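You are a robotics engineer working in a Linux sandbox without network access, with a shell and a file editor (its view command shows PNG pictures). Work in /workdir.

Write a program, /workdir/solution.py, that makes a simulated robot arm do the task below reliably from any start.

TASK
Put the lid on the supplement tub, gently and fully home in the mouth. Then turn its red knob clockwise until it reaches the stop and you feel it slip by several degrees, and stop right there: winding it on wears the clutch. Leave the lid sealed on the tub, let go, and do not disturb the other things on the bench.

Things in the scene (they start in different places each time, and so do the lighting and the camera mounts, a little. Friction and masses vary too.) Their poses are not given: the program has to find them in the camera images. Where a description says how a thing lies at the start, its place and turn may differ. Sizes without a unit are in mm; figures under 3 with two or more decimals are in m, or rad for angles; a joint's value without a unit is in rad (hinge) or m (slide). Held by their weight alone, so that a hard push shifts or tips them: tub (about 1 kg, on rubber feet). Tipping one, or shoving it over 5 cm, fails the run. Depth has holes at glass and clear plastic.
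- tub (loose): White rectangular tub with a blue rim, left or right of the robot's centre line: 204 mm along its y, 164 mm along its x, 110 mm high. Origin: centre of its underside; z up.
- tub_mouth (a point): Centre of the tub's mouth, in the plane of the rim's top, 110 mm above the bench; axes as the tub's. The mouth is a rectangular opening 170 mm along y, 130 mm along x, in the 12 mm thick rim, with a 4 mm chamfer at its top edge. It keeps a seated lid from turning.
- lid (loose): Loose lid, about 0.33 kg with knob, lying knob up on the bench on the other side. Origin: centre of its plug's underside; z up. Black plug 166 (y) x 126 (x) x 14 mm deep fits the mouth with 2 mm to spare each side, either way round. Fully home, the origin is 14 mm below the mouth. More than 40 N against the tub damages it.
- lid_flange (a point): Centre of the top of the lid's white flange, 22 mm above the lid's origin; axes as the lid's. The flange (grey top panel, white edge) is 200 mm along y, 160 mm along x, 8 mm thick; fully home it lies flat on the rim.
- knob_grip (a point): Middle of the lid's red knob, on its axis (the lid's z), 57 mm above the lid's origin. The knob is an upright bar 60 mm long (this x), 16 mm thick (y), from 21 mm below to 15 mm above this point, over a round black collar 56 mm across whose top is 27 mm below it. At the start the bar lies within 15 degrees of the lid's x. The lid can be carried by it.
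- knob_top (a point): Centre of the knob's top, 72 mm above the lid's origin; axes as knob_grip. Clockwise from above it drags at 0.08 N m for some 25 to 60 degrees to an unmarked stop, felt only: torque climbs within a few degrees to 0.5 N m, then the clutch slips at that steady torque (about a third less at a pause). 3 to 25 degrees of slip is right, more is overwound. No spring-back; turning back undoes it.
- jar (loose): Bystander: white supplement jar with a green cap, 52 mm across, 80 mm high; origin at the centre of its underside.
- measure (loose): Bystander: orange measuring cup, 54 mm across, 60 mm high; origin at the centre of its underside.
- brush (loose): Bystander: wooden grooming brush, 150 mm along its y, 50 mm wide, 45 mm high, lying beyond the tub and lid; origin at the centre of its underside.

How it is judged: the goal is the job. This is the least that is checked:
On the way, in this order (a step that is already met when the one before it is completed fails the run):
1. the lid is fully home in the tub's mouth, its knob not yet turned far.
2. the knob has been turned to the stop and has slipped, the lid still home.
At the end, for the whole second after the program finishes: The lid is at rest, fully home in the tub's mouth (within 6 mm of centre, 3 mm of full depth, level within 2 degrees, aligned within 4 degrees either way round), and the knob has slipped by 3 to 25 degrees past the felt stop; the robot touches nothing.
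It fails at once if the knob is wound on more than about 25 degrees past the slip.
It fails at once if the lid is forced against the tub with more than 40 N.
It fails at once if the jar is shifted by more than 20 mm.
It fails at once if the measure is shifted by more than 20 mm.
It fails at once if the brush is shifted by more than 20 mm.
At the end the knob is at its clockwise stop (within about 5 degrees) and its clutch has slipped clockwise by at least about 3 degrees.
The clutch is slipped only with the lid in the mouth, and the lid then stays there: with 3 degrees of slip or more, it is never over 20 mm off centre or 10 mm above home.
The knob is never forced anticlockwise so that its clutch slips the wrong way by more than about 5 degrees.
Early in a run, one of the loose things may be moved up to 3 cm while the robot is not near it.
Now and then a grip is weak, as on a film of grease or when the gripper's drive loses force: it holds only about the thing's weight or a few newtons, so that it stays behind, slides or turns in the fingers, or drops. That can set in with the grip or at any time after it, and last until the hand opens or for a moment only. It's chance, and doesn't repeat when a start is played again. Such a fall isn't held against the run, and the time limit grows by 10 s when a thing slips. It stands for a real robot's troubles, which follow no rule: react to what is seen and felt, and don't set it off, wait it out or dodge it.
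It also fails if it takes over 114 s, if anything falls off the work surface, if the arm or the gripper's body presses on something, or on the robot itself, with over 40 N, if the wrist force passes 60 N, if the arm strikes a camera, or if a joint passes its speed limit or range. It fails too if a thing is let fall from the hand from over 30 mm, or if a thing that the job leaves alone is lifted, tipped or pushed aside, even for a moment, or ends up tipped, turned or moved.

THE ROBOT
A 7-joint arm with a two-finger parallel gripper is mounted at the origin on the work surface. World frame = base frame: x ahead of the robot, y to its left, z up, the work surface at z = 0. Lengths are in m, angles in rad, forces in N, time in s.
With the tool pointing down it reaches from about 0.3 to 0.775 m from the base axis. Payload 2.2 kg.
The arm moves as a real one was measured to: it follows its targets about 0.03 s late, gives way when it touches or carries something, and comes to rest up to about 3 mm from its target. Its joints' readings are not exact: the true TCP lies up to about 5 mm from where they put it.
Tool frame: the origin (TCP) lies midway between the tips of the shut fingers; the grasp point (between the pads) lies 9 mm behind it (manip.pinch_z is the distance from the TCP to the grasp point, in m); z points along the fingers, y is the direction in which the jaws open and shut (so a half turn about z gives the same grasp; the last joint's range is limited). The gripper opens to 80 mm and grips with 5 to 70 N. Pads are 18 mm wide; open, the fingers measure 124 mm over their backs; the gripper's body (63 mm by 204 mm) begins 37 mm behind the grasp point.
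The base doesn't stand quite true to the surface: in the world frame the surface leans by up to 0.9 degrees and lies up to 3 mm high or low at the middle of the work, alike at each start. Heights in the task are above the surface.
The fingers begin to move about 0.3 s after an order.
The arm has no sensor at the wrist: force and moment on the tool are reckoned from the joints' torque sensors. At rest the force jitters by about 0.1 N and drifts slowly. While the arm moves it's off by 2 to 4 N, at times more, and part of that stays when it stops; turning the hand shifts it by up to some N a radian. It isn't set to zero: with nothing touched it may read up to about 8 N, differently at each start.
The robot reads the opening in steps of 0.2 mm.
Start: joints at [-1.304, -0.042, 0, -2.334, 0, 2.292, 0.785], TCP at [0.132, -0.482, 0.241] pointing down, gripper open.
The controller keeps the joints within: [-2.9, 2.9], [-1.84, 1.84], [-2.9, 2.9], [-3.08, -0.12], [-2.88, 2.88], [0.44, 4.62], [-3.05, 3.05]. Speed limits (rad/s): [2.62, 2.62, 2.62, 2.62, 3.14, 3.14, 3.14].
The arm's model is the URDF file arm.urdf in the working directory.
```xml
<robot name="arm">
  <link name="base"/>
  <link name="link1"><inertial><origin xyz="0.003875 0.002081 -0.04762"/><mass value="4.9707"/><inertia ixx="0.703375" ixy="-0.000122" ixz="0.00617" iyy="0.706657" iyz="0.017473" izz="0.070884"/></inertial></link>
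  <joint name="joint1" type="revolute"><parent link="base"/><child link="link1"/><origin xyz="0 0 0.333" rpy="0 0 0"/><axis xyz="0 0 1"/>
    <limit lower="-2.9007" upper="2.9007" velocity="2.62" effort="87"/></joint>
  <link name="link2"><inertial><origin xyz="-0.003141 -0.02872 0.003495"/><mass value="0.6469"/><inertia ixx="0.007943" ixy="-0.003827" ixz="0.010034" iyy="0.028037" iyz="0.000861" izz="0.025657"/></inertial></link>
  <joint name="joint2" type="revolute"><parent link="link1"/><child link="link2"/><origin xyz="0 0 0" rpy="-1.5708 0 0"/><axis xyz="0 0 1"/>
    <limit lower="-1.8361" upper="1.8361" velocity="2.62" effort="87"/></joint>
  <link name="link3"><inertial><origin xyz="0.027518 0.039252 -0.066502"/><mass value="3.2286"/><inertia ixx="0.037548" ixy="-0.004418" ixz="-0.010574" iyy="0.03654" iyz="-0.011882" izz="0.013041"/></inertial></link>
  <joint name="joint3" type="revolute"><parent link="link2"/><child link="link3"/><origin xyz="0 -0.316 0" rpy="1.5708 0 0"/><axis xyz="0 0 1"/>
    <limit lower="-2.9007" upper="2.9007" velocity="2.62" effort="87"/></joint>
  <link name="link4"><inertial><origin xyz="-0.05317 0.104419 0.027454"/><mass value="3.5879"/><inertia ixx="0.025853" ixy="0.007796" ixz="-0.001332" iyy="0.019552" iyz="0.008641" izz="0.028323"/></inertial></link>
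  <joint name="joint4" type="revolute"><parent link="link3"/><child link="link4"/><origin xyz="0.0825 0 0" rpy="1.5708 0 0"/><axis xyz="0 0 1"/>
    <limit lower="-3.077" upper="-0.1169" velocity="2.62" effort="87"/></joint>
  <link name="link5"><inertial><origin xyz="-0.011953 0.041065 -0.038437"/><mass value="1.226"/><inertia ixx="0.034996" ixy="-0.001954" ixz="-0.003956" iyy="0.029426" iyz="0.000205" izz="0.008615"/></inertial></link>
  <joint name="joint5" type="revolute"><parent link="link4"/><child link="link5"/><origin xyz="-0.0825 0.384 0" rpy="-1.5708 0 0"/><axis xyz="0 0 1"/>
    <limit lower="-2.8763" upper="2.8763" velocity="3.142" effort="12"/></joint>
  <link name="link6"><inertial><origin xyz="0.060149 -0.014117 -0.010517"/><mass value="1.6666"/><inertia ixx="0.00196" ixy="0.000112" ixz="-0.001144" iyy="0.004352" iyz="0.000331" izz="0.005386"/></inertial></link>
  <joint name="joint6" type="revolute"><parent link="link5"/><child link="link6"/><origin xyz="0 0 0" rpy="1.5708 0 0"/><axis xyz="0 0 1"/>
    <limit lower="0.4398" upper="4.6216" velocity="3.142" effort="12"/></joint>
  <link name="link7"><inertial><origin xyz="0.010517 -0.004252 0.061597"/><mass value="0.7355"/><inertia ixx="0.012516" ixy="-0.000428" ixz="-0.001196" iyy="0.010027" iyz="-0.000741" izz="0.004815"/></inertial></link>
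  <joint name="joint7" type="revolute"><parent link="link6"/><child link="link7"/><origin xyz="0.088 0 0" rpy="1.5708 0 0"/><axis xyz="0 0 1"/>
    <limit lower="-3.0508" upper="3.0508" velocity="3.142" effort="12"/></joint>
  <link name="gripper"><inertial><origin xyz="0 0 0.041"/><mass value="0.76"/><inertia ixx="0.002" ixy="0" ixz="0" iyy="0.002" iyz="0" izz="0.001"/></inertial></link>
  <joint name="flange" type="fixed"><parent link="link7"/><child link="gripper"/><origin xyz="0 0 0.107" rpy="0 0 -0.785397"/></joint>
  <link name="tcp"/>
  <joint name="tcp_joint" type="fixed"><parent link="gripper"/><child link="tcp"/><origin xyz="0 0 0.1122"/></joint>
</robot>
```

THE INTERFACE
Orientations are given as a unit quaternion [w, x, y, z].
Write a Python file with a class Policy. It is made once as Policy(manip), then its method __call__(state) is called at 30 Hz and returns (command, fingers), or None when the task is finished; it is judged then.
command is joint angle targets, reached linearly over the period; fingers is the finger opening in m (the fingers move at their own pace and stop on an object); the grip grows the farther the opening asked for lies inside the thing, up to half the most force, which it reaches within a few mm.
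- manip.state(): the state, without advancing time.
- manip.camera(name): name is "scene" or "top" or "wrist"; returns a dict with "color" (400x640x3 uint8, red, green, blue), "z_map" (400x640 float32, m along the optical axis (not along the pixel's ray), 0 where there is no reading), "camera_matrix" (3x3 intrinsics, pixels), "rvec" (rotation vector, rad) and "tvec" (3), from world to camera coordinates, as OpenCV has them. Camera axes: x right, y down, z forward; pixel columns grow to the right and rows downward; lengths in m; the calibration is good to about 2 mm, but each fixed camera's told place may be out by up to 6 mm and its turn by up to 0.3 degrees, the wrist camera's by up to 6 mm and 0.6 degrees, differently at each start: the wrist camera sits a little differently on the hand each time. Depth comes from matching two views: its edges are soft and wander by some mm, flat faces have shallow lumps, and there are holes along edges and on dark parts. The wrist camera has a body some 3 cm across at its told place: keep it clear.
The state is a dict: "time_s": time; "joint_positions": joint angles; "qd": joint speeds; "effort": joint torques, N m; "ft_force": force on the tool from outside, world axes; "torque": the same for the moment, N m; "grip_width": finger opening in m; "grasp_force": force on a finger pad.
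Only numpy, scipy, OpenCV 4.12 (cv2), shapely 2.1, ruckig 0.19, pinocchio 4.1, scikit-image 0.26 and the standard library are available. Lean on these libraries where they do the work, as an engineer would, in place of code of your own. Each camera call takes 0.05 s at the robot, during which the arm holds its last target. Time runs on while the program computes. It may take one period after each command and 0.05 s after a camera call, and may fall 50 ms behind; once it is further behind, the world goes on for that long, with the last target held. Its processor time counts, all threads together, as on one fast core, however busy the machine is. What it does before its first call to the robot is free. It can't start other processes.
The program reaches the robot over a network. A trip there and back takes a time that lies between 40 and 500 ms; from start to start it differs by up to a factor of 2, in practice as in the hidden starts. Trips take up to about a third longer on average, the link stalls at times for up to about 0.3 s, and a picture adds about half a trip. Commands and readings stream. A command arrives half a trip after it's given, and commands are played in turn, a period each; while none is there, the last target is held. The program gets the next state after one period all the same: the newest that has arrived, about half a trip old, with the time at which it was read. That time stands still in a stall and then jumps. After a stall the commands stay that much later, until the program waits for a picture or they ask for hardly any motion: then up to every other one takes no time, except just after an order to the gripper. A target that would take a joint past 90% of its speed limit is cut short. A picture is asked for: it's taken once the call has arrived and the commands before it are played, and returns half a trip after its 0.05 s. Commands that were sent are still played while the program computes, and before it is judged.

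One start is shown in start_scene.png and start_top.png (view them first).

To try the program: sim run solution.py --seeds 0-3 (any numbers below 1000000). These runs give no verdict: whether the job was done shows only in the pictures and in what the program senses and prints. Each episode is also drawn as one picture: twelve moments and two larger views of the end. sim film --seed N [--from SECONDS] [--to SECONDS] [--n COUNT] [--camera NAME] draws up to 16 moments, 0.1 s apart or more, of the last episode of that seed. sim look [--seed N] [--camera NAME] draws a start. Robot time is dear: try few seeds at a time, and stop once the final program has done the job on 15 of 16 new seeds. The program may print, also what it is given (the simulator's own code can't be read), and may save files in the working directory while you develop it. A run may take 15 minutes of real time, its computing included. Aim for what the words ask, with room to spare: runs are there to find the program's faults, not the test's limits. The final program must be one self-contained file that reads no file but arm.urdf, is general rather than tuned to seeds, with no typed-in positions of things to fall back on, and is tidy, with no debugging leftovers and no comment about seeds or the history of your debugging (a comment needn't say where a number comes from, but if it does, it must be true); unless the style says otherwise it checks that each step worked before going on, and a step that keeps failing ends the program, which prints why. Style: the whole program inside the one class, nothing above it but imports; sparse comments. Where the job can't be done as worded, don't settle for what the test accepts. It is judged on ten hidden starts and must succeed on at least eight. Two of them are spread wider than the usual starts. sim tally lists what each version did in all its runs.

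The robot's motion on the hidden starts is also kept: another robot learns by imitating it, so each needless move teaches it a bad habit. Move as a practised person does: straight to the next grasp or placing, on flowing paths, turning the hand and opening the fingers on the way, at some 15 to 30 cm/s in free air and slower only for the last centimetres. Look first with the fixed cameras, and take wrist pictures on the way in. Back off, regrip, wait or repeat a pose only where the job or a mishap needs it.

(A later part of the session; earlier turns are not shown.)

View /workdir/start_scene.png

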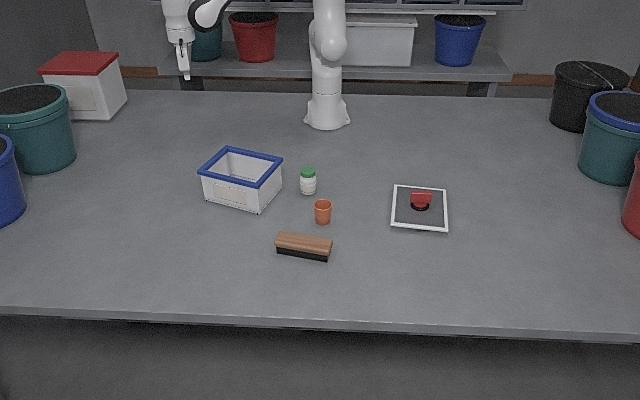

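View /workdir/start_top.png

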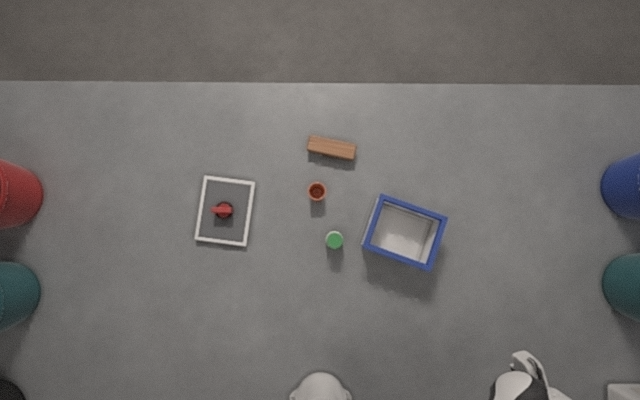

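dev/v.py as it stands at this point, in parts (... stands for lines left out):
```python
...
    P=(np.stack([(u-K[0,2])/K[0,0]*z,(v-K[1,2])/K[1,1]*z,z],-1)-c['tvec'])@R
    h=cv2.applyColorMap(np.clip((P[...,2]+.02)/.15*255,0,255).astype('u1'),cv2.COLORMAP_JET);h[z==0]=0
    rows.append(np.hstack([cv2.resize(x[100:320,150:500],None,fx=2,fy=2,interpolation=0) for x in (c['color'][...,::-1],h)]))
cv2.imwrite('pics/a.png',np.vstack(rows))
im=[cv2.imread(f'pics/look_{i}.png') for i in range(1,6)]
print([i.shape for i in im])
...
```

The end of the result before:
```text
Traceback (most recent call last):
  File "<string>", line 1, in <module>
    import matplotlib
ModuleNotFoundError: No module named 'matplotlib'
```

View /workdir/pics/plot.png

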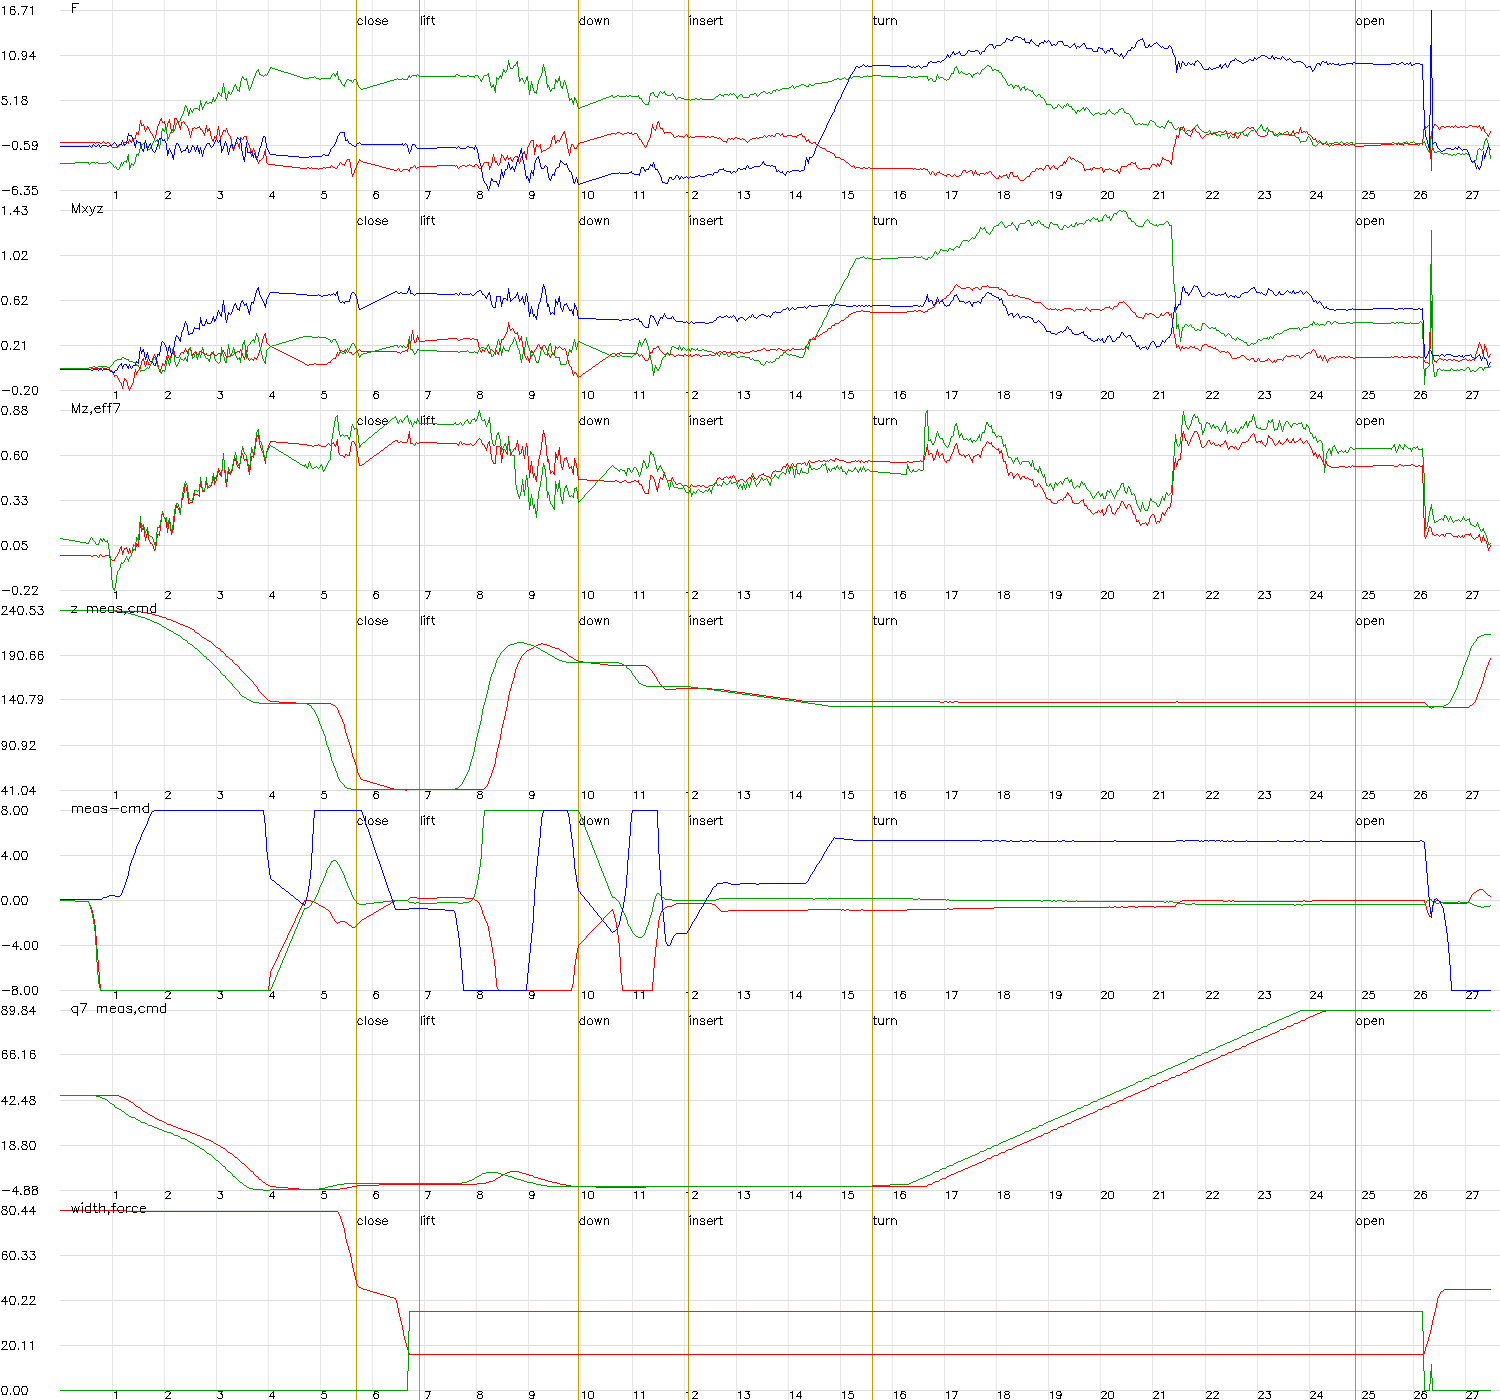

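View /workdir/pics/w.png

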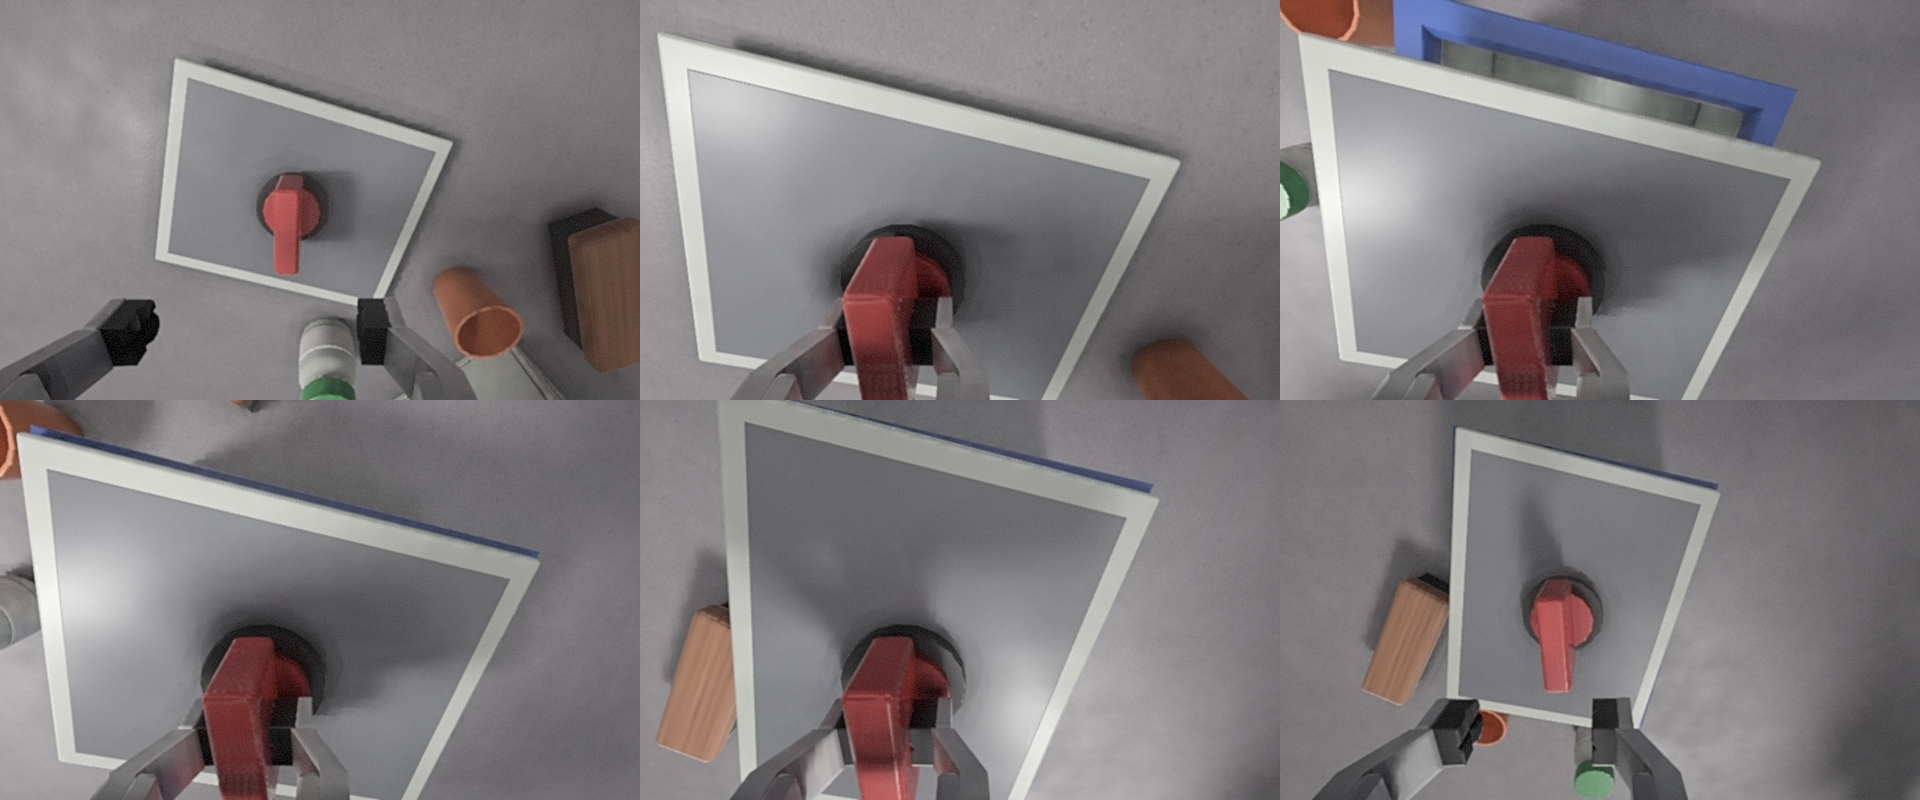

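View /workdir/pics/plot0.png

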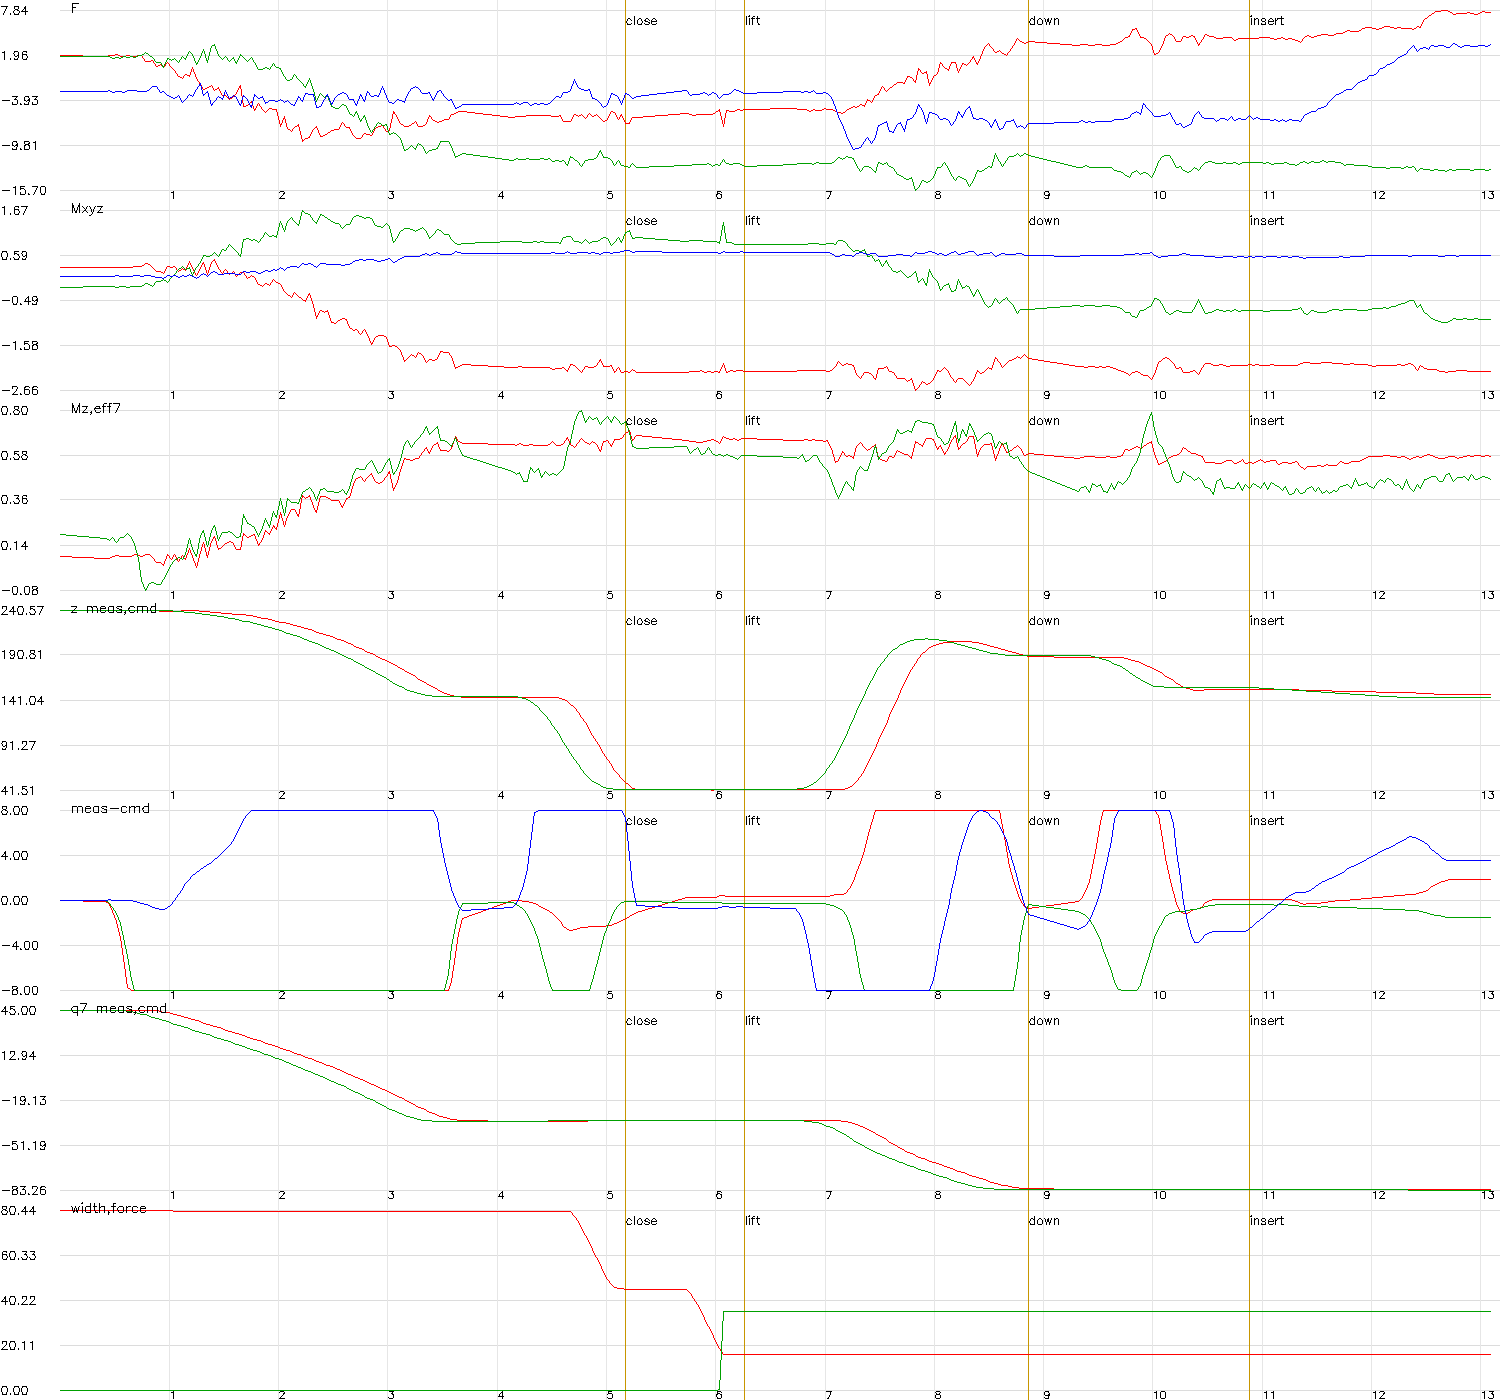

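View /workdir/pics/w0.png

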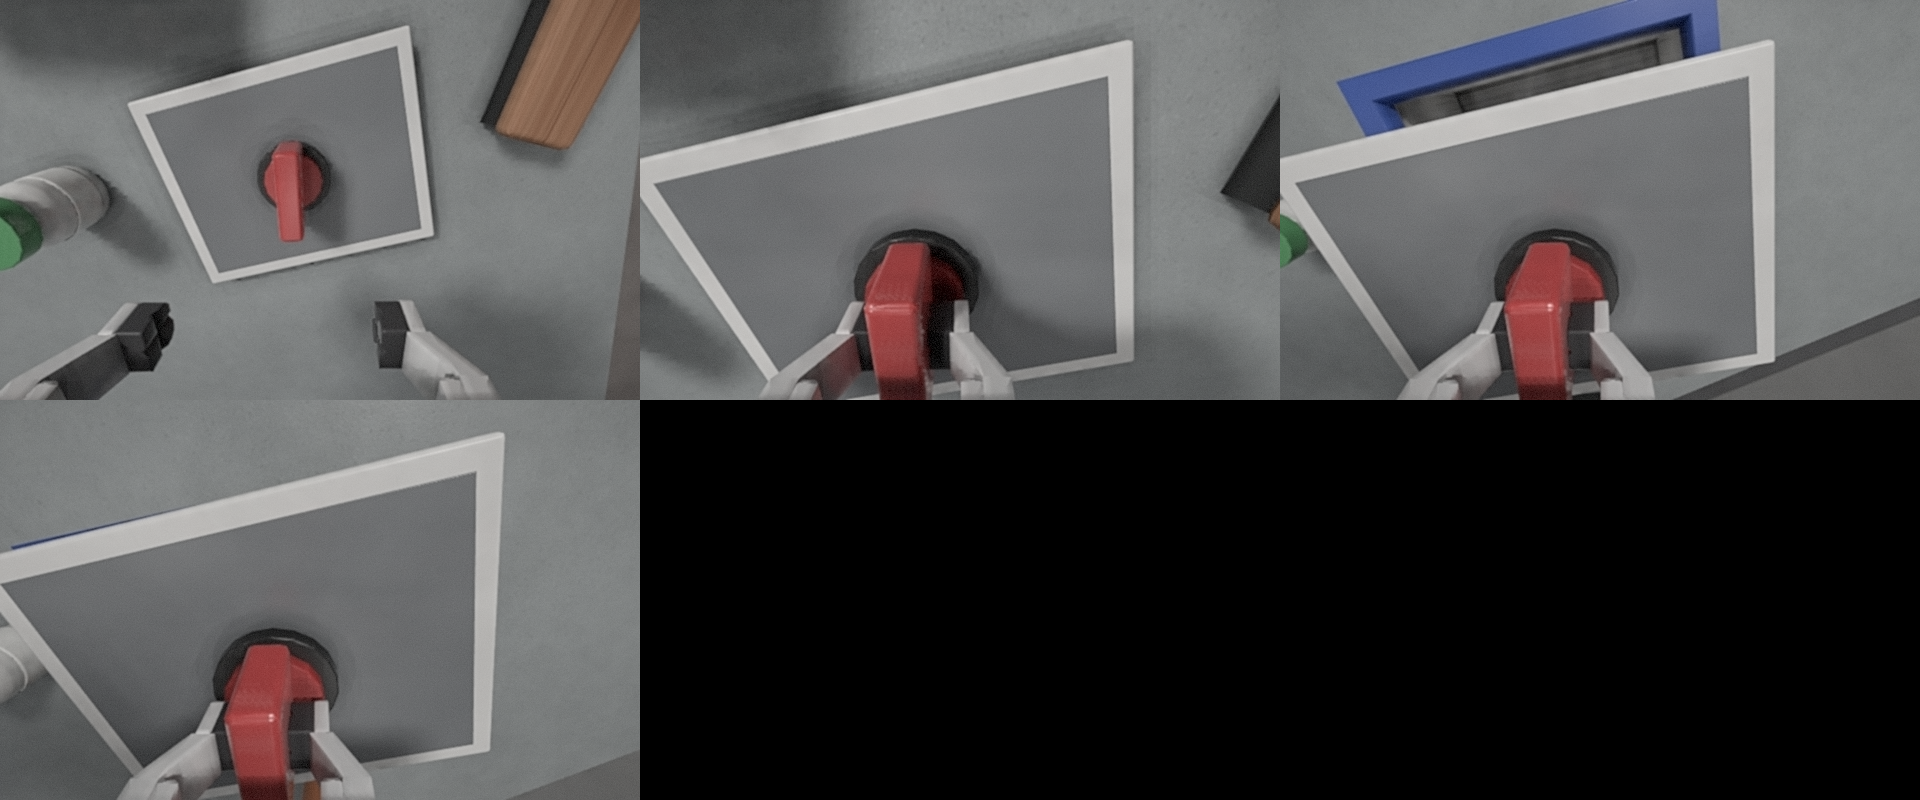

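```bash
cd /workdir; cat > dev/off.py <<'E'
import sys;sys.path.insert(0,'dev')
import pickle,time,os
exec(open(os.environ.get('SRC','dev/core.py')).read())
np.set_printoptions(precision=2,suppress=True,linewidth=170)
class M:
    pinch_z=.0088
    def camera(s,n):return s.r
    def state(s):return s.s
def show(F):return str(F.translation*1000)+str(np.degrees(pin.rpy.matrixToRpy(F.rotation))) if F is not None else None
Policy.job=lambda s:None
def load(f):
    L,P,Mk=pickle.load(open(f,'rb'));m=M();p=Policy(m)
    def get(i,cal=False):
        n,m.r,m.s=P[i]
        return p.wrist_picture(cal) if n=='wrist' else p.picture(n)
    p.bench=p.find_bench(get(0))
    return p,get,L,P
def draw(im,pic,F,half,z,col,k=2):
    c=np.array([[a*half[0],b*half[1],z] for a,b in((1,1),(1,-1),(-1,-1),(-1,1))])
    v=pic['eye'].actInv(F);q=(c@v.rotation.T+v.translation)@pic['K'].T;q=q[:,:2]/q[:,2:]
    cv2.polylines(im,[(((q+.5)*k-.5)*16).astype(np.int32)],True,col,1,cv2.LINE_AA,4)
E
cat > dev/t2.py <<'E'
exec(open('dev/off.py').read())
rows=[]
for f in('data/r_8072.pkl','data/r_3387.pkl'):
    p,get,L,P=load(f);tub=p.find_tub(get(0));get(1,True)
    for i in (1,4,5):
        pic=get(i);im=cv2.resize(pic['color'][...,::-1].astype('u1'),None,fx=2,fy=2)
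        l,b=p.find_lid(pic);pts,n,r=p.dbg
        print('lid',show(l),[round(1000*np.median(r[(n@d)>.9]),2) for d in([1,0],[-1,0],[0,1],[0,-1])])
        draw(im,pic,l,(.07,.09),.022,(0,255,0));draw(im,pic,l,(.08,.1),.022,(0,255,0))
        if i==4:
            t=p.find_tub(pic,tub);pts,n,r=p.dbg
            print('tub',show(t));print(np.c_[pts*1000,n,r*1000][::4])
        if i>=4:
            draw(im,pic,t,p.RIM_HALF,0,(0,0,255));draw(im,pic,t,p.MOUTH_HALF,-.012,(0,0,255));draw(im,pic,t,(.069,.089),0,(0,255,255))
            rows.append(im[:400])
cv2.imwrite('pics/a.png',np.vstack(rows))
t=np.array([l[0]['time_s'] for l in L]);k=(t>16.4)&(t<24.4)
for l in [l for l,a in zip(L,k) if a][::2]:
    s=l[0];q=np.degrees(s['joint_positions'][6]);print('%.3f %.2f %.2f qd %.1f Mz %.2f e %.2f'%(s['time_s'],q,q-12*(s['time_s']-16.8),np.degrees(s['qd'][6]),s['torque'][2],s['effort'][6]),s['torque'][:2],s['ft_force'],s['grip_width'],s['grasp_force'])
E
python dev/t2.py
```

View /workdir/pics/a.png

```text
lid [691.74 -38.96  -1.94][ 0.97 -0.12 88.62] [np.float64(0.06), np.float64(0.04), np.float64(-0.03), np.float64(-0.05)]
lid [613.12 218.34 144.51][  1.06  -0.27 160.29] [np.float64(-0.01), np.float64(-0.01), np.float64(-0.14), np.float64(-0.08)]
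tub [582.72 231.24 107.88][  0.21  -0.17 162.14]
[[  82.    -38.08   -1.     -0.     -2.81]
 [  82.    -25.89   -1.     -0.     -2.48]
 [  82.    -13.71   -1.     -0.     -2.25]
 [  82.     -1.52   -1.     -0.     -2.04]
 [  82.     10.66   -1.     -0.     -1.71]
 [  82.     22.85   -1.     -0.     -1.51]
 [  82.     35.03   -1.     -0.     -1.23]
 [  82.     47.22   -1.     -0.     -0.97]
 [  82.     59.4    -1.     -0.     -0.7 ]
 [  82.     71.58   -1.     -0.     -0.49]
 [  82.     83.77   -1.     -0.     -0.21]
 [  82.     95.95   -1.     -0.      0.03]
 [  54.69 -102.      0.      1.      0.42]
 [  66.85 -102.      0.      1.      0.7 ]
 [  60.77  102.     -0.     -1.      0.57]
 [  72.92  102.     -0.     -1.      0.37]
 [  63.72  -76.33    1.      0.      0.69]
 [  63.72  -64.98    1.      0.     -0.09]
 [  63.72  -53.64    1.      0.     -0.29]
 [  63.72  -42.29    1.      0.     -0.44]
 [  63.72  -30.94    1.      0.     -0.81]
 [  63.72  -19.59    1.      0.     -0.8 ]
 [  63.72   -8.24    1.      0.     -0.97]
 [  63.72    3.1     1.      0.     -1.04]
 [  63.72   14.45    1.      0.     -1.15]
 [  63.72   25.8     1.      0.     -1.23]
 [  63.72   37.15    1.      0.     -1.51]
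 [  63.72   48.5     1.      0.     -1.4 ]
 [  63.72   59.84    1.      0.     -1.54]
 [  63.72   71.19    1.      0.     -1.11]
 [  52.45  -81.97   -0.     -1.     -1.79]
 [  52.45   76.83    0.      1.     -1.19]]
lid [581.84 230.75 103.72][  0.15  -3.89 162.02] [np.float64(-0.03), np.float64(-0.07), np.float64(-0.13), np.float64(-0.09)]
lid [548.22 158.85  -2.3 ][ 0.49  0.61 49.28] [np.float64(0.01), np.float64(0.02), np.float64(-0.06), np.float64(-0.06)]
lid [ 613.4  -186.53  135.96][ 0.33  0.75 17.99] [np.float64(0.0), np.float64(0.03), np.float64(-0.15), np.float64(-0.13)]
tub [ 639.34 -183.21  108.59][ 0.15  0.25 18.5 ]
[[  82.    -99.     -1.     -0.     -0.5 ]
 [  82.    -86.82   -1.     -0.     -0.47]
 [  82.    -74.63   -1.     -0.     -0.46]
 [  82.    -62.45   -1.     -0.     -0.45]
 [  82.    -50.26   -1.     -0.     -0.36]
 [  82.    -38.08   -1.     -0.     -0.34]
 [  82.    -25.89   -1.     -0.     -0.3 ]
 [  82.    -13.71   -1.     -0.     -0.26]
 [  82.     -1.52   -1.     -0.     -0.31]
 [  82.     10.66   -1.     -0.     -0.3 ]
 [  82.     22.85   -1.     -0.     -0.21]
 [  82.     35.03   -1.     -0.     -0.3 ]
 [  82.     47.22   -1.     -0.     -0.37]
 [  82.     59.4    -1.     -0.     -0.35]
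 [  60.77 -102.      0.      1.      0.36]
 [  72.92 -102.      0.      1.      0.25]
 [  57.73  102.     -0.     -1.      0.66]
 [  69.88  102.     -0.     -1.      0.66]
 [  64.77  -70.83    1.      0.     -0.46]
 [  64.77  -59.52    1.      0.     -1.07]
 [  64.77  -48.21    1.      0.     -1.18]
 [  64.77  -36.9     1.      0.     -0.55]
 [  64.77  -25.59    1.      0.     -0.83]
 [  64.77  -14.28    1.      0.     -0.57]
 [  64.77   -2.97    1.      0.     -0.63]
 [  64.77    8.35    1.      0.     -0.57]
 [  64.77   19.66    1.      0.     -0.32]
 [  64.77   30.97    1.      0.     -0.35]
 [  64.77   42.28    1.      0.     -0.14]
 [  64.77   53.59    1.      0.     -0.01]
 [  64.77   64.9     1.      0.      0.07]
 [  64.77   76.21    1.      0.      0.21]
 [  61.97  -79.28   -0.     -1.     -1.23]
 [  61.97   79.      0.      1.     -0.73]]
lid [ 638.05 -183.02   95.41][ 0.4   0.51 18.45] [np.float64(0.0), np.float64(0.0), np.float64(-0.16), np.float64(-0.15)]
16.425 -2.91 1.59 qd -0.0 Mz 0.56 e 0.50 [0.52 1.01] [-3.61  8.04  9.37] 0.015744 35.009751319885254
16.492 -2.91 0.79 qd 0.0 Mz 0.56 e 0.51 [0.52 1.  ] [-3.77  8.24  9.64] 0.015744 35.00918626785278
16.558 -2.91 -0.01 qd 0.0 Mz 0.56 e 0.51 [0.51 1.01] [-3.68  8.15  9.26] 0.015744 35.01020908355713
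16.625 -2.89 -0.79 qd 3.0 Mz 0.61 e 0.85 [0.51 0.98] [-3.7   8.2   9.47] 0.015744 35.01030206680298
16.692 -2.23 -0.93 qd 13.8 Mz 0.60 e 0.69 [0.53 1.  ] [-3.95  7.7  10.03] 0.015744 35.01543939113617
16.758 -1.38 -0.88 qd 11.8 Mz 0.60 e 0.66 [0.55 1.01] [-4.01  7.81  9.98] 0.015744 35.01541256904602
16.825 -0.59 -0.89 qd 12.1 Mz 0.58 e 0.70 [0.57 1.06] [-4.5   7.61 10.04] 0.015744 35.01575589179993
16.892 0.22 -0.89 qd 12.1 Mz 0.58 e 0.71 [0.59 1.05] [-3.98  7.97 10.07] 0.015744 35.01535713672638
16.958 1.02 -0.88 qd 12.0 Mz 0.61 e 0.70 [0.62 1.07] [-4.37  8.1  10.19] 0.015744 35.01559138298035
17.025 1.82 -0.88 qd 12.1 Mz 0.55 e 0.65 [0.64 1.06] [-4.63  7.67 10.66] 0.015744 35.01567006111145
17.092 2.62 -0.88 qd 12.0 Mz 0.57 e 0.67 [0.67 1.08] [-4.42  7.89 10.57] 0.015744 35.014808177948
17.158 3.42 -0.88 qd 12.1 Mz 0.62 e 0.72 [0.71 1.06] [-4.5   8.62 11.4 ] 0.015744 35.015485882759094
17.225 4.23 -0.87 qd 12.1 Mz 0.67 e 0.79 [0.75 1.1 ] [-4.63  9.42 11.07] 0.015744 35.015568137168884
17.292 5.03 -0.87 qd 12.1 Mz 0.60 e 0.70 [0.74 1.09] [-4.53  8.51 11.4 ] 0.015744 35.01517653465271
17.358 5.83 -0.87 qd 12.1 Mz 0.61 e 0.70 [0.72 1.16] [-3.84  8.63 10.93] 0.015744 35.01491189002991
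17.425 6.63 -0.87 qd 12.1 Mz 0.60 e 0.70 [0.73 1.15] [-4.06  8.47 11.07] 0.015744 35.014230608940125
17.492 7.44 -0.86 qd 12.0 Mz 0.59 e 0.70 [0.72 1.16] [-3.83  8.43 11.4 ] 0.015744 35.01324713230133
17.558 8.24 -0.86 qd 12.1 Mz 0.59 e 0.69 [0.72 1.18] [-4.49  8.45 11.43] 0.015744 35.014275312423706
17.625 9.04 -0.86 qd 12.1 Mz 0.60 e 0.70 [0.72 1.21] [-4.31  8.7  11.47] 0.015744 35.01337766647339
17.692 9.84 -0.86 qd 12.1 Mz 0.59 e 0.69 [0.72 1.27] [-4.26  8.64 10.97] 0.015744 35.01325249671936
17.758 10.65 -0.85 qd 12.1 Mz 0.65 e 0.74 [0.74 1.27] [-4.33  9.17 11.38] 0.015744 35.0128448009491
17.825 11.45 -0.85 qd 12.1 Mz 0.68 e 0.80 [0.74 1.23] [-4.24  9.54 12.03] 0.015744 35.012120604515076
17.892 12.25 -0.85 qd 12.0 Mz 0.68 e 0.78 [0.73 1.24] [-4.1   9.33 12.25] 0.015744 35.01205265522003
17.958 13.06 -0.84 qd 12.0 Mz 0.65 e 0.74 [0.73 1.28] [-4.61  9.11 11.77] 0.015744 35.01192927360535
18.025 13.86 -0.84 qd 12.1 Mz 0.64 e 0.72 [0.73 1.29] [-4.86  8.92 12.17] 0.015744 35.01107454299927
18.092 14.66 -0.84 qd 12.1 Mz 0.63 e 0.72 [0.72 1.32] [-4.71  8.6  12.23] 0.015744 35.010634660720825
18.158 15.46 -0.84 qd 12.1 Mz 0.56 e 0.67 [0.7  1.27] [-4.52  7.83 12.71] 0.015744 35.01034319400787
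18.225 16.27 -0.83 qd 12.1 Mz 0.48 e 0.59 [0.66 1.29] [-4.83  7.01 12.93] 0.015744 35.01006782054901
18.292 17.07 -0.83 qd 12.1 Mz 0.49 e 0.57 [0.67 1.32] [-4.14  6.99 12.74] 0.015744 35.00947058200836
18.358 17.87 -0.83 qd 12.0 Mz 0.48 e 0.58 [0.65 1.28] [-4.6   7.02 13.25] 0.015744 35.00877141952515
18.425 18.68 -0.82 qd 12.0 Mz 0.48 e 0.56 [0.65 1.29] [-4.92  7.   13.13] 0.015744 35.00908970832825
18.492 19.48 -0.82 qd 12.0 Mz 0.47 e 0.56 [0.64 1.31] [-5.08  6.81 12.96] 0.015744 35.00754117965698
18.558 20.28 -0.82 qd 12.0 Mz 0.46 e 0.56 [0.62 1.32] [-4.88  6.45 12.53] 0.015744 35.00775396823883
18.625 21.08 -0.82 qd 12.1 Mz 0.45 e 0.56 [0.62 1.33] [-4.63  6.44 12.47] 0.015744 35.00804543495178
18.692 21.89 -0.81 qd 12.0 Mz 0.45 e 0.57 [0.6  1.29] [-3.97  6.38 12.72] 0.015744 35.00696361064911
18.758 22.69 -0.81 qd 12.1 Mz 0.41 e 0.52 [0.6  1.31] [-3.65  5.66 12.21] 0.015744 35.00654876232147
18.825 23.49 -0.81 qd 12.0 Mz 0.42 e 0.53 [0.59 1.33] [-3.55  5.86 12.37] 0.015744 35.00657558441162
18.892 24.30 -0.80 qd 12.1 Mz 0.39 e 0.46 [0.57 1.3 ] [-3.83  5.38 12.42] 0.015744 35.006221532821655
18.958 25.10 -0.80 qd 12.1 Mz 0.33 e 0.41 [0.54 1.27] [-3.26  4.6  12.6 ] 0.015744 35.006073117256165
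19.025 25.90 -0.80 qd 12.1 Mz 0.33 e 0.43 [0.54 1.32] [-3.72  4.59 12.54] 0.015744 35.00511109828949
19.092 26.71 -0.79 qd 12.2 Mz 0.31 e 0.39 [0.53 1.3 ] [-3.25  4.12 12.27] 0.015744 35.005338191986084
19.158 27.52 -0.78 qd 12.1 Mz 0.31 e 0.41 [0.52 1.3 ] [-3.68  4.35 12.47] 0.015744 35.00506103038788
19.225 28.33 -0.77 qd 12.2 Mz 0.33 e 0.44 [0.52 1.25] [-3.28  4.34 12.62] 0.015744 35.00483751296997
19.292 29.14 -0.76 qd 12.2 Mz 0.34 e 0.45 [0.54 1.29] [-2.66  4.5  12.14] 0.015744 35.005027055740356
19.358 29.95 -0.75 qd 12.1 Mz 0.37 e 0.46 [0.54 1.27] [-2.37  4.7  12.14] 0.015744 35.004637241363525
19.425 30.75 -0.75 qd 12.2 Mz 0.34 e 0.45 [0.53 1.3 ] [-2.47  4.35 12.06] 0.015744 35.004510283470154
19.492 31.56 -0.74 qd 12.1 Mz 0.30 e 0.40 [0.52 1.28] [-2.45  3.78 12.39] 0.015744 35.0043511390686
19.558 32.37 -0.73 qd 12.1 Mz 0.31 e 0.41 [0.53 1.29] [-2.61  3.8  12.07] 0.015744 35.00429570674896
19.625 33.18 -0.72 qd 12.2 Mz 0.32 e 0.44 [0.53 1.31] [-3.01  3.9  12.11] 0.015744 35.00447630882263
19.692 33.99 -0.71 qd 12.1 Mz 0.29 e 0.43 [0.52 1.31] [-3.8   3.8  12.46] 0.015744 35.004286766052246
19.758 34.80 -0.70 qd 12.2 Mz 0.27 e 0.38 [0.53 1.34] [-3.74  3.93 11.72] 0.015744 35.00406503677368
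19.825 35.61 -0.69 qd 12.1 Mz 0.25 e 0.36 [0.53 1.35] [-3.8   3.42 11.81] 0.015744 35.00400245189667
19.892 36.41 -0.69 qd 12.1 Mz 0.25 e 0.35 [0.53 1.35] [-3.54  3.42 11.38] 0.015744 35.00404715538025
19.958 37.22 -0.68 qd 12.1 Mz 0.26 e 0.38 [0.53 1.33] [-3.57  3.54 11.9 ] 0.015744 35.00395059585571
20.025 38.03 -0.67 qd 12.2 Mz 0.27 e 0.37 [0.53 1.34] [-3.59  3.51 11.73] 0.015744 35.00381827354431
20.092 38.84 -0.66 qd 12.1 Mz 0.24 e 0.34 [0.55 1.39] [-3.72  3.35 11.19] 0.015744 35.003753900527954
20.158 39.65 -0.65 qd 12.2 Mz 0.30 e 0.37 [0.56 1.38] [-3.54  3.97 11.45] 0.015744 35.00367522239685
20.225 40.45 -0.65 qd 12.1 Mz 0.24 e 0.37 [0.53 1.37] [-3.9   3.43 11.8 ] 0.015744 35.00359117984772
20.292 41.26 -0.64 qd 12.1 Mz 0.25 e 0.37 [0.56 1.39] [-3.88  3.52 11.19] 0.015744 35.00350534915924
20.358 42.07 -0.63 qd 12.1 Mz 0.28 e 0.39 [0.59 1.43] [-4.28  3.95 10.73] 0.015744 35.003469586372375
20.425 42.88 -0.62 qd 12.1 Mz 0.31 e 0.43 [0.6  1.43] [-3.28  4.02 10.53] 0.015744 35.00342130661011
20.492 43.69 -0.61 qd 12.1 Mz 0.28 e 0.37 [0.57 1.41] [-3.36  3.43 10.98] 0.015744 35.00331223011017
20.558 44.50 -0.60 qd 12.2 Mz 0.29 e 0.39 [0.54 1.35] [-3.07  3.13 11.46] 0.015744 35.00325322151184
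20.625 45.30 -0.60 qd 12.1 Mz 0.24 e 0.37 [0.51 1.33] [-3.    2.51 11.72] 0.015744 35.00318169593811
20.692 46.11 -0.59 qd 12.1 Mz 0.19 e 0.31 [0.46 1.29] [-3.37  2.   12.59] 0.015744 35.00313699245453
20.758 46.92 -0.58 qd 12.1 Mz 0.17 e 0.25 [0.46 1.28] [-3.79  1.99 12.9 ] 0.015744 35.00306010246277
20.825 47.73 -0.57 qd 12.2 Mz 0.18 e 0.29 [0.45 1.3 ] [-3.58  2.08 12.74] 0.015744 35.00304043292999
20.892 48.53 -0.57 qd 12.2 Mz 0.17 e 0.26 [0.48 1.34] [-3.57  1.91 11.84] 0.015744 35.00299572944641
20.958 49.34 -0.56 qd 12.1 Mz 0.22 e 0.34 [0.49 1.31] [-3.44  2.5  12.09] 0.015744 35.00294208526611
21.025 50.15 -0.55 qd 12.1 Mz 0.23 e 0.31 [0.48 1.29] [-3.15  2.25 12.38] 0.015744 35.00298857688904
21.092 50.96 -0.54 qd 12.1 Mz 0.20 e 0.29 [0.45 1.28] [-2.99  1.76 12.39] 0.015744 35.003036856651306
21.158 51.77 -0.53 qd 12.1 Mz 0.22 e 0.33 [0.49 1.3 ] [-2.78  1.77 11.9 ] 0.015744 35.00264883041382
21.225 52.57 -0.53 qd 12.1 Mz 0.23 e 0.33 [0.48 1.31] [-2.41  1.58 11.76] 0.015744 35.00272572040558
21.292 53.38 -0.52 qd 12.1 Mz 0.28 e 0.35 [0.5  1.31] [-2.62  2.52 11.95] 0.015744 35.002965331077576
21.358 54.18 -0.52 qd 10.9 Mz 0.32 e 0.37 [0.49 1.29] [-3.07  2.26 11.88] 0.015744 35.02010107040405
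21.425 54.83 -0.67 qd 9.8 Mz 0.58 e 0.73 [0.25 0.64] [-0.26  1.38 10.67] 0.015744 35.112894773483276
21.492 55.63 -0.67 qd 12.3 Mz 0.57 e 0.66 [0.2  0.39] [ 0.41  1.61 10.08] 0.015744 35.104708671569824
21.558 56.41 -0.69 qd 10.2 Mz 0.73 e 0.82 [0.2  0.37] [ 1.49  1.53 10.09] 0.015744 35.16522288322449
21.625 57.16 -0.74 qd 12.3 Mz 0.69 e 0.78 [0.19 0.39] [0.94 1.01 9.64] 0.015744 35.165287256240845
21.692 57.97 -0.73 qd 12.0 Mz 0.66 e 0.76 [0.18 0.37] [0.64 1.29 9.97] 0.015744 35.16520321369171
21.758 58.78 -0.72 qd 12.1 Mz 0.71 e 0.82 [0.19 0.37] [1.13 1.41 9.89] 0.015744 35.1650869846344
21.825 59.59 -0.71 qd 12.1 Mz 0.74 e 0.83 [0.18 0.34] [ 1.33  1.76 10.05] 0.015744 35.1654839515686
21.892 60.39 -0.71 qd 12.1 Mz 0.70 e 0.79 [0.16 0.34] [0.83 1.49 9.98] 0.015744 35.1654714345932
21.958 61.20 -0.70 qd 12.1 Mz 0.65 e 0.73 [0.2 0.4] [0.28 1.14 9.4 ] 0.015744 35.16550540924072
22.025 62.01 -0.69 qd 12.1 Mz 0.67 e 0.80 [0.21 0.39] [0.71 0.98 9.1 ] 0.015744 35.16550004482269
22.092 62.81 -0.69 qd 12.1 Mz 0.69 e 0.79 [0.19 0.36] [0.94 1.21 9.39] 0.015744 35.16543388366699
22.158 63.62 -0.68 qd 12.1 Mz 0.68 e 0.79 [0.18 0.36] [0.94 1.04 9.19] 0.015744 35.1648473739624
22.225 64.43 -0.67 qd 12.1 Mz 0.66 e 0.77 [0.17 0.34] [1.05 0.61 9.28] 0.015744 35.16537845134735
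22.292 65.23 -0.67 qd 12.1 Mz 0.65 e 0.74 [0.14 0.32] [1.08 0.51 9.66] 0.015744 35.16526758670807
22.358 66.04 -0.66 qd 12.1 Mz 0.67 e 0.77 [0.15 0.31] [1.05 0.75 9.63] 0.015744 35.16521394252777
22.425 66.84 -0.66 qd 12.0 Mz 0.65 e 0.73 [0.15 0.31] [0.87 0.73 9.31] 0.015744 35.16526758670807
22.492 67.65 -0.65 qd 12.1 Mz 0.65 e 0.76 [0.12 0.29] [ 1.01  0.6  10.05] 0.015744 35.16569137573242
22.558 68.46 -0.64 qd 12.1 Mz 0.64 e 0.74 [0.09 0.26] [ 0.92  0.35 10.24] 0.015744 35.164777636528015
22.625 69.26 -0.64 qd 12.1 Mz 0.64 e 0.73 [0.09 0.27] [ 0.25  0.86 10.19] 0.015744 35.16529977321625
22.692 70.07 -0.63 qd 12.1 Mz 0.67 e 0.77 [0.11 0.25] [ 0.99  1.02 10.01] 0.015744 35.16568064689636
22.758 70.87 -0.63 qd 12.1 Mz 0.68 e 0.78 [0.1  0.23] [1.33 0.62 9.97] 0.015744 35.165534019470215
22.825 71.68 -0.62 qd 12.0 Mz 0.68 e 0.77 [0.07 0.21] [ 1.6   0.53 10.06] 0.015744 35.166000723838806
22.892 72.48 -0.62 qd 12.1 Mz 0.72 e 0.81 [0.08 0.22] [ 1.68  1.32 10.29] 0.015744 35.16445219516754
22.958 73.29 -0.61 qd 12.1 Mz 0.73 e 0.83 [0.06 0.22] [ 1.34  1.43 10.67] 0.015744 35.164756178855896
23.025 74.09 -0.61 qd 12.1 Mz 0.68 e 0.76 [0.08 0.25] [ 0.61  1.49 10.64] 0.015744 35.165424942970276
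23.092 74.90 -0.60 qd 12.1 Mz 0.69 e 0.76 [0.06 0.25] [ 0.49  2.05 10.86] 0.015744 35.16519248485565
23.158 75.70 -0.60 qd 12.0 Mz 0.65 e 0.76 [0.06 0.27] [ 0.57  1.16 10.8 ] 0.015744 35.16567528247833
23.225 76.51 -0.59 qd 12.0 Mz 0.72 e 0.81 [0.08 0.26] [ 1.44  1.25 10.45] 0.015744 35.165178179740906
23.292 77.31 -0.59 qd 12.1 Mz 0.70 e 0.82 [0.05 0.27] [ 1.1   1.08 10.83] 0.015744 35.16627788543701
23.358 78.12 -0.58 qd 12.1 Mz 0.66 e 0.76 [0.05 0.31] [ 0.68  0.89 10.63] 0.015744 35.165786147117615
23.425 78.92 -0.58 qd 12.0 Mz 0.69 e 0.81 [0.08 0.3 ] [ 1.07  0.71 10.43] 0.015744 35.166115164756775
23.492 79.73 -0.57 qd 12.1 Mz 0.67 e 0.75 [0.07 0.33] [ 0.72  0.77 10.74] 0.015744 35.16638696193695
23.558 80.53 -0.57 qd 12.0 Mz 0.69 e 0.80 [0.11 0.34] [ 0.69  1.12 10.29] 0.015744 35.16640841960907
23.625 81.34 -0.56 qd 12.1 Mz 0.68 e 0.79 [0.1  0.36] [ 0.65  0.73 10.47] 0.015744 35.16629755496979
23.692 82.14 -0.56 qd 12.1 Mz 0.70 e 0.80 [0.11 0.36] [1.22 0.65 9.92] 0.015744 35.166608691215515
23.758 82.94 -0.55 qd 12.1 Mz 0.68 e 0.78 [0.11 0.36] [ 0.98  0.37 10.08] 0.015744 35.16637086868286
23.825 83.75 -0.55 qd 12.1 Mz 0.70 e 0.79 [0.09 0.34] [ 1.59 -0.27 10.13] 0.015744 35.167497396469116
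23.892 84.55 -0.55 qd 12.0 Mz 0.67 e 0.76 [0.1  0.37] [ 1.1  -0.19  9.86] 0.015744 35.16691267490387
23.958 85.36 -0.54 qd 12.0 Mz 0.69 e 0.79 [0.13 0.37] [ 1.15 -0.05  9.37] 0.015744 35.16714155673981
24.025 86.16 -0.54 qd 12.1 Mz 0.65 e 0.73 [0.13 0.39] [0.61 0.22 9.43] 0.015744 35.16765832901001
24.092 86.96 -0.54 qd 12.1 Mz 0.60 e 0.70 [0.17 0.42] [ 0.17 -0.64  8.93] 0.015744 35.16791760921478
24.158 87.77 -0.53 qd 12.0 Mz 0.58 e 0.68 [0.1 0.4] [-0.25 -0.47  9.81] 0.015744 35.16728639602661
24.225 88.57 -0.53 qd 12.0 Mz 0.59 e 0.69 [0.11 0.4 ] [-0.17 -0.29  9.62] 0.015744 35.167025327682495
24.292 89.31 -0.59 qd 6.0 Mz 0.54 e 0.49 [0.11 0.38] [-0.45 -0.34  9.94] 0.015744 35.16718804836273
24.358 89.38 -1.32 qd 0.0 Mz 0.53 e 0.62 [0.05 0.42] [-0.57 -0.57  9.77] 0.015744 35.1484340429306
```

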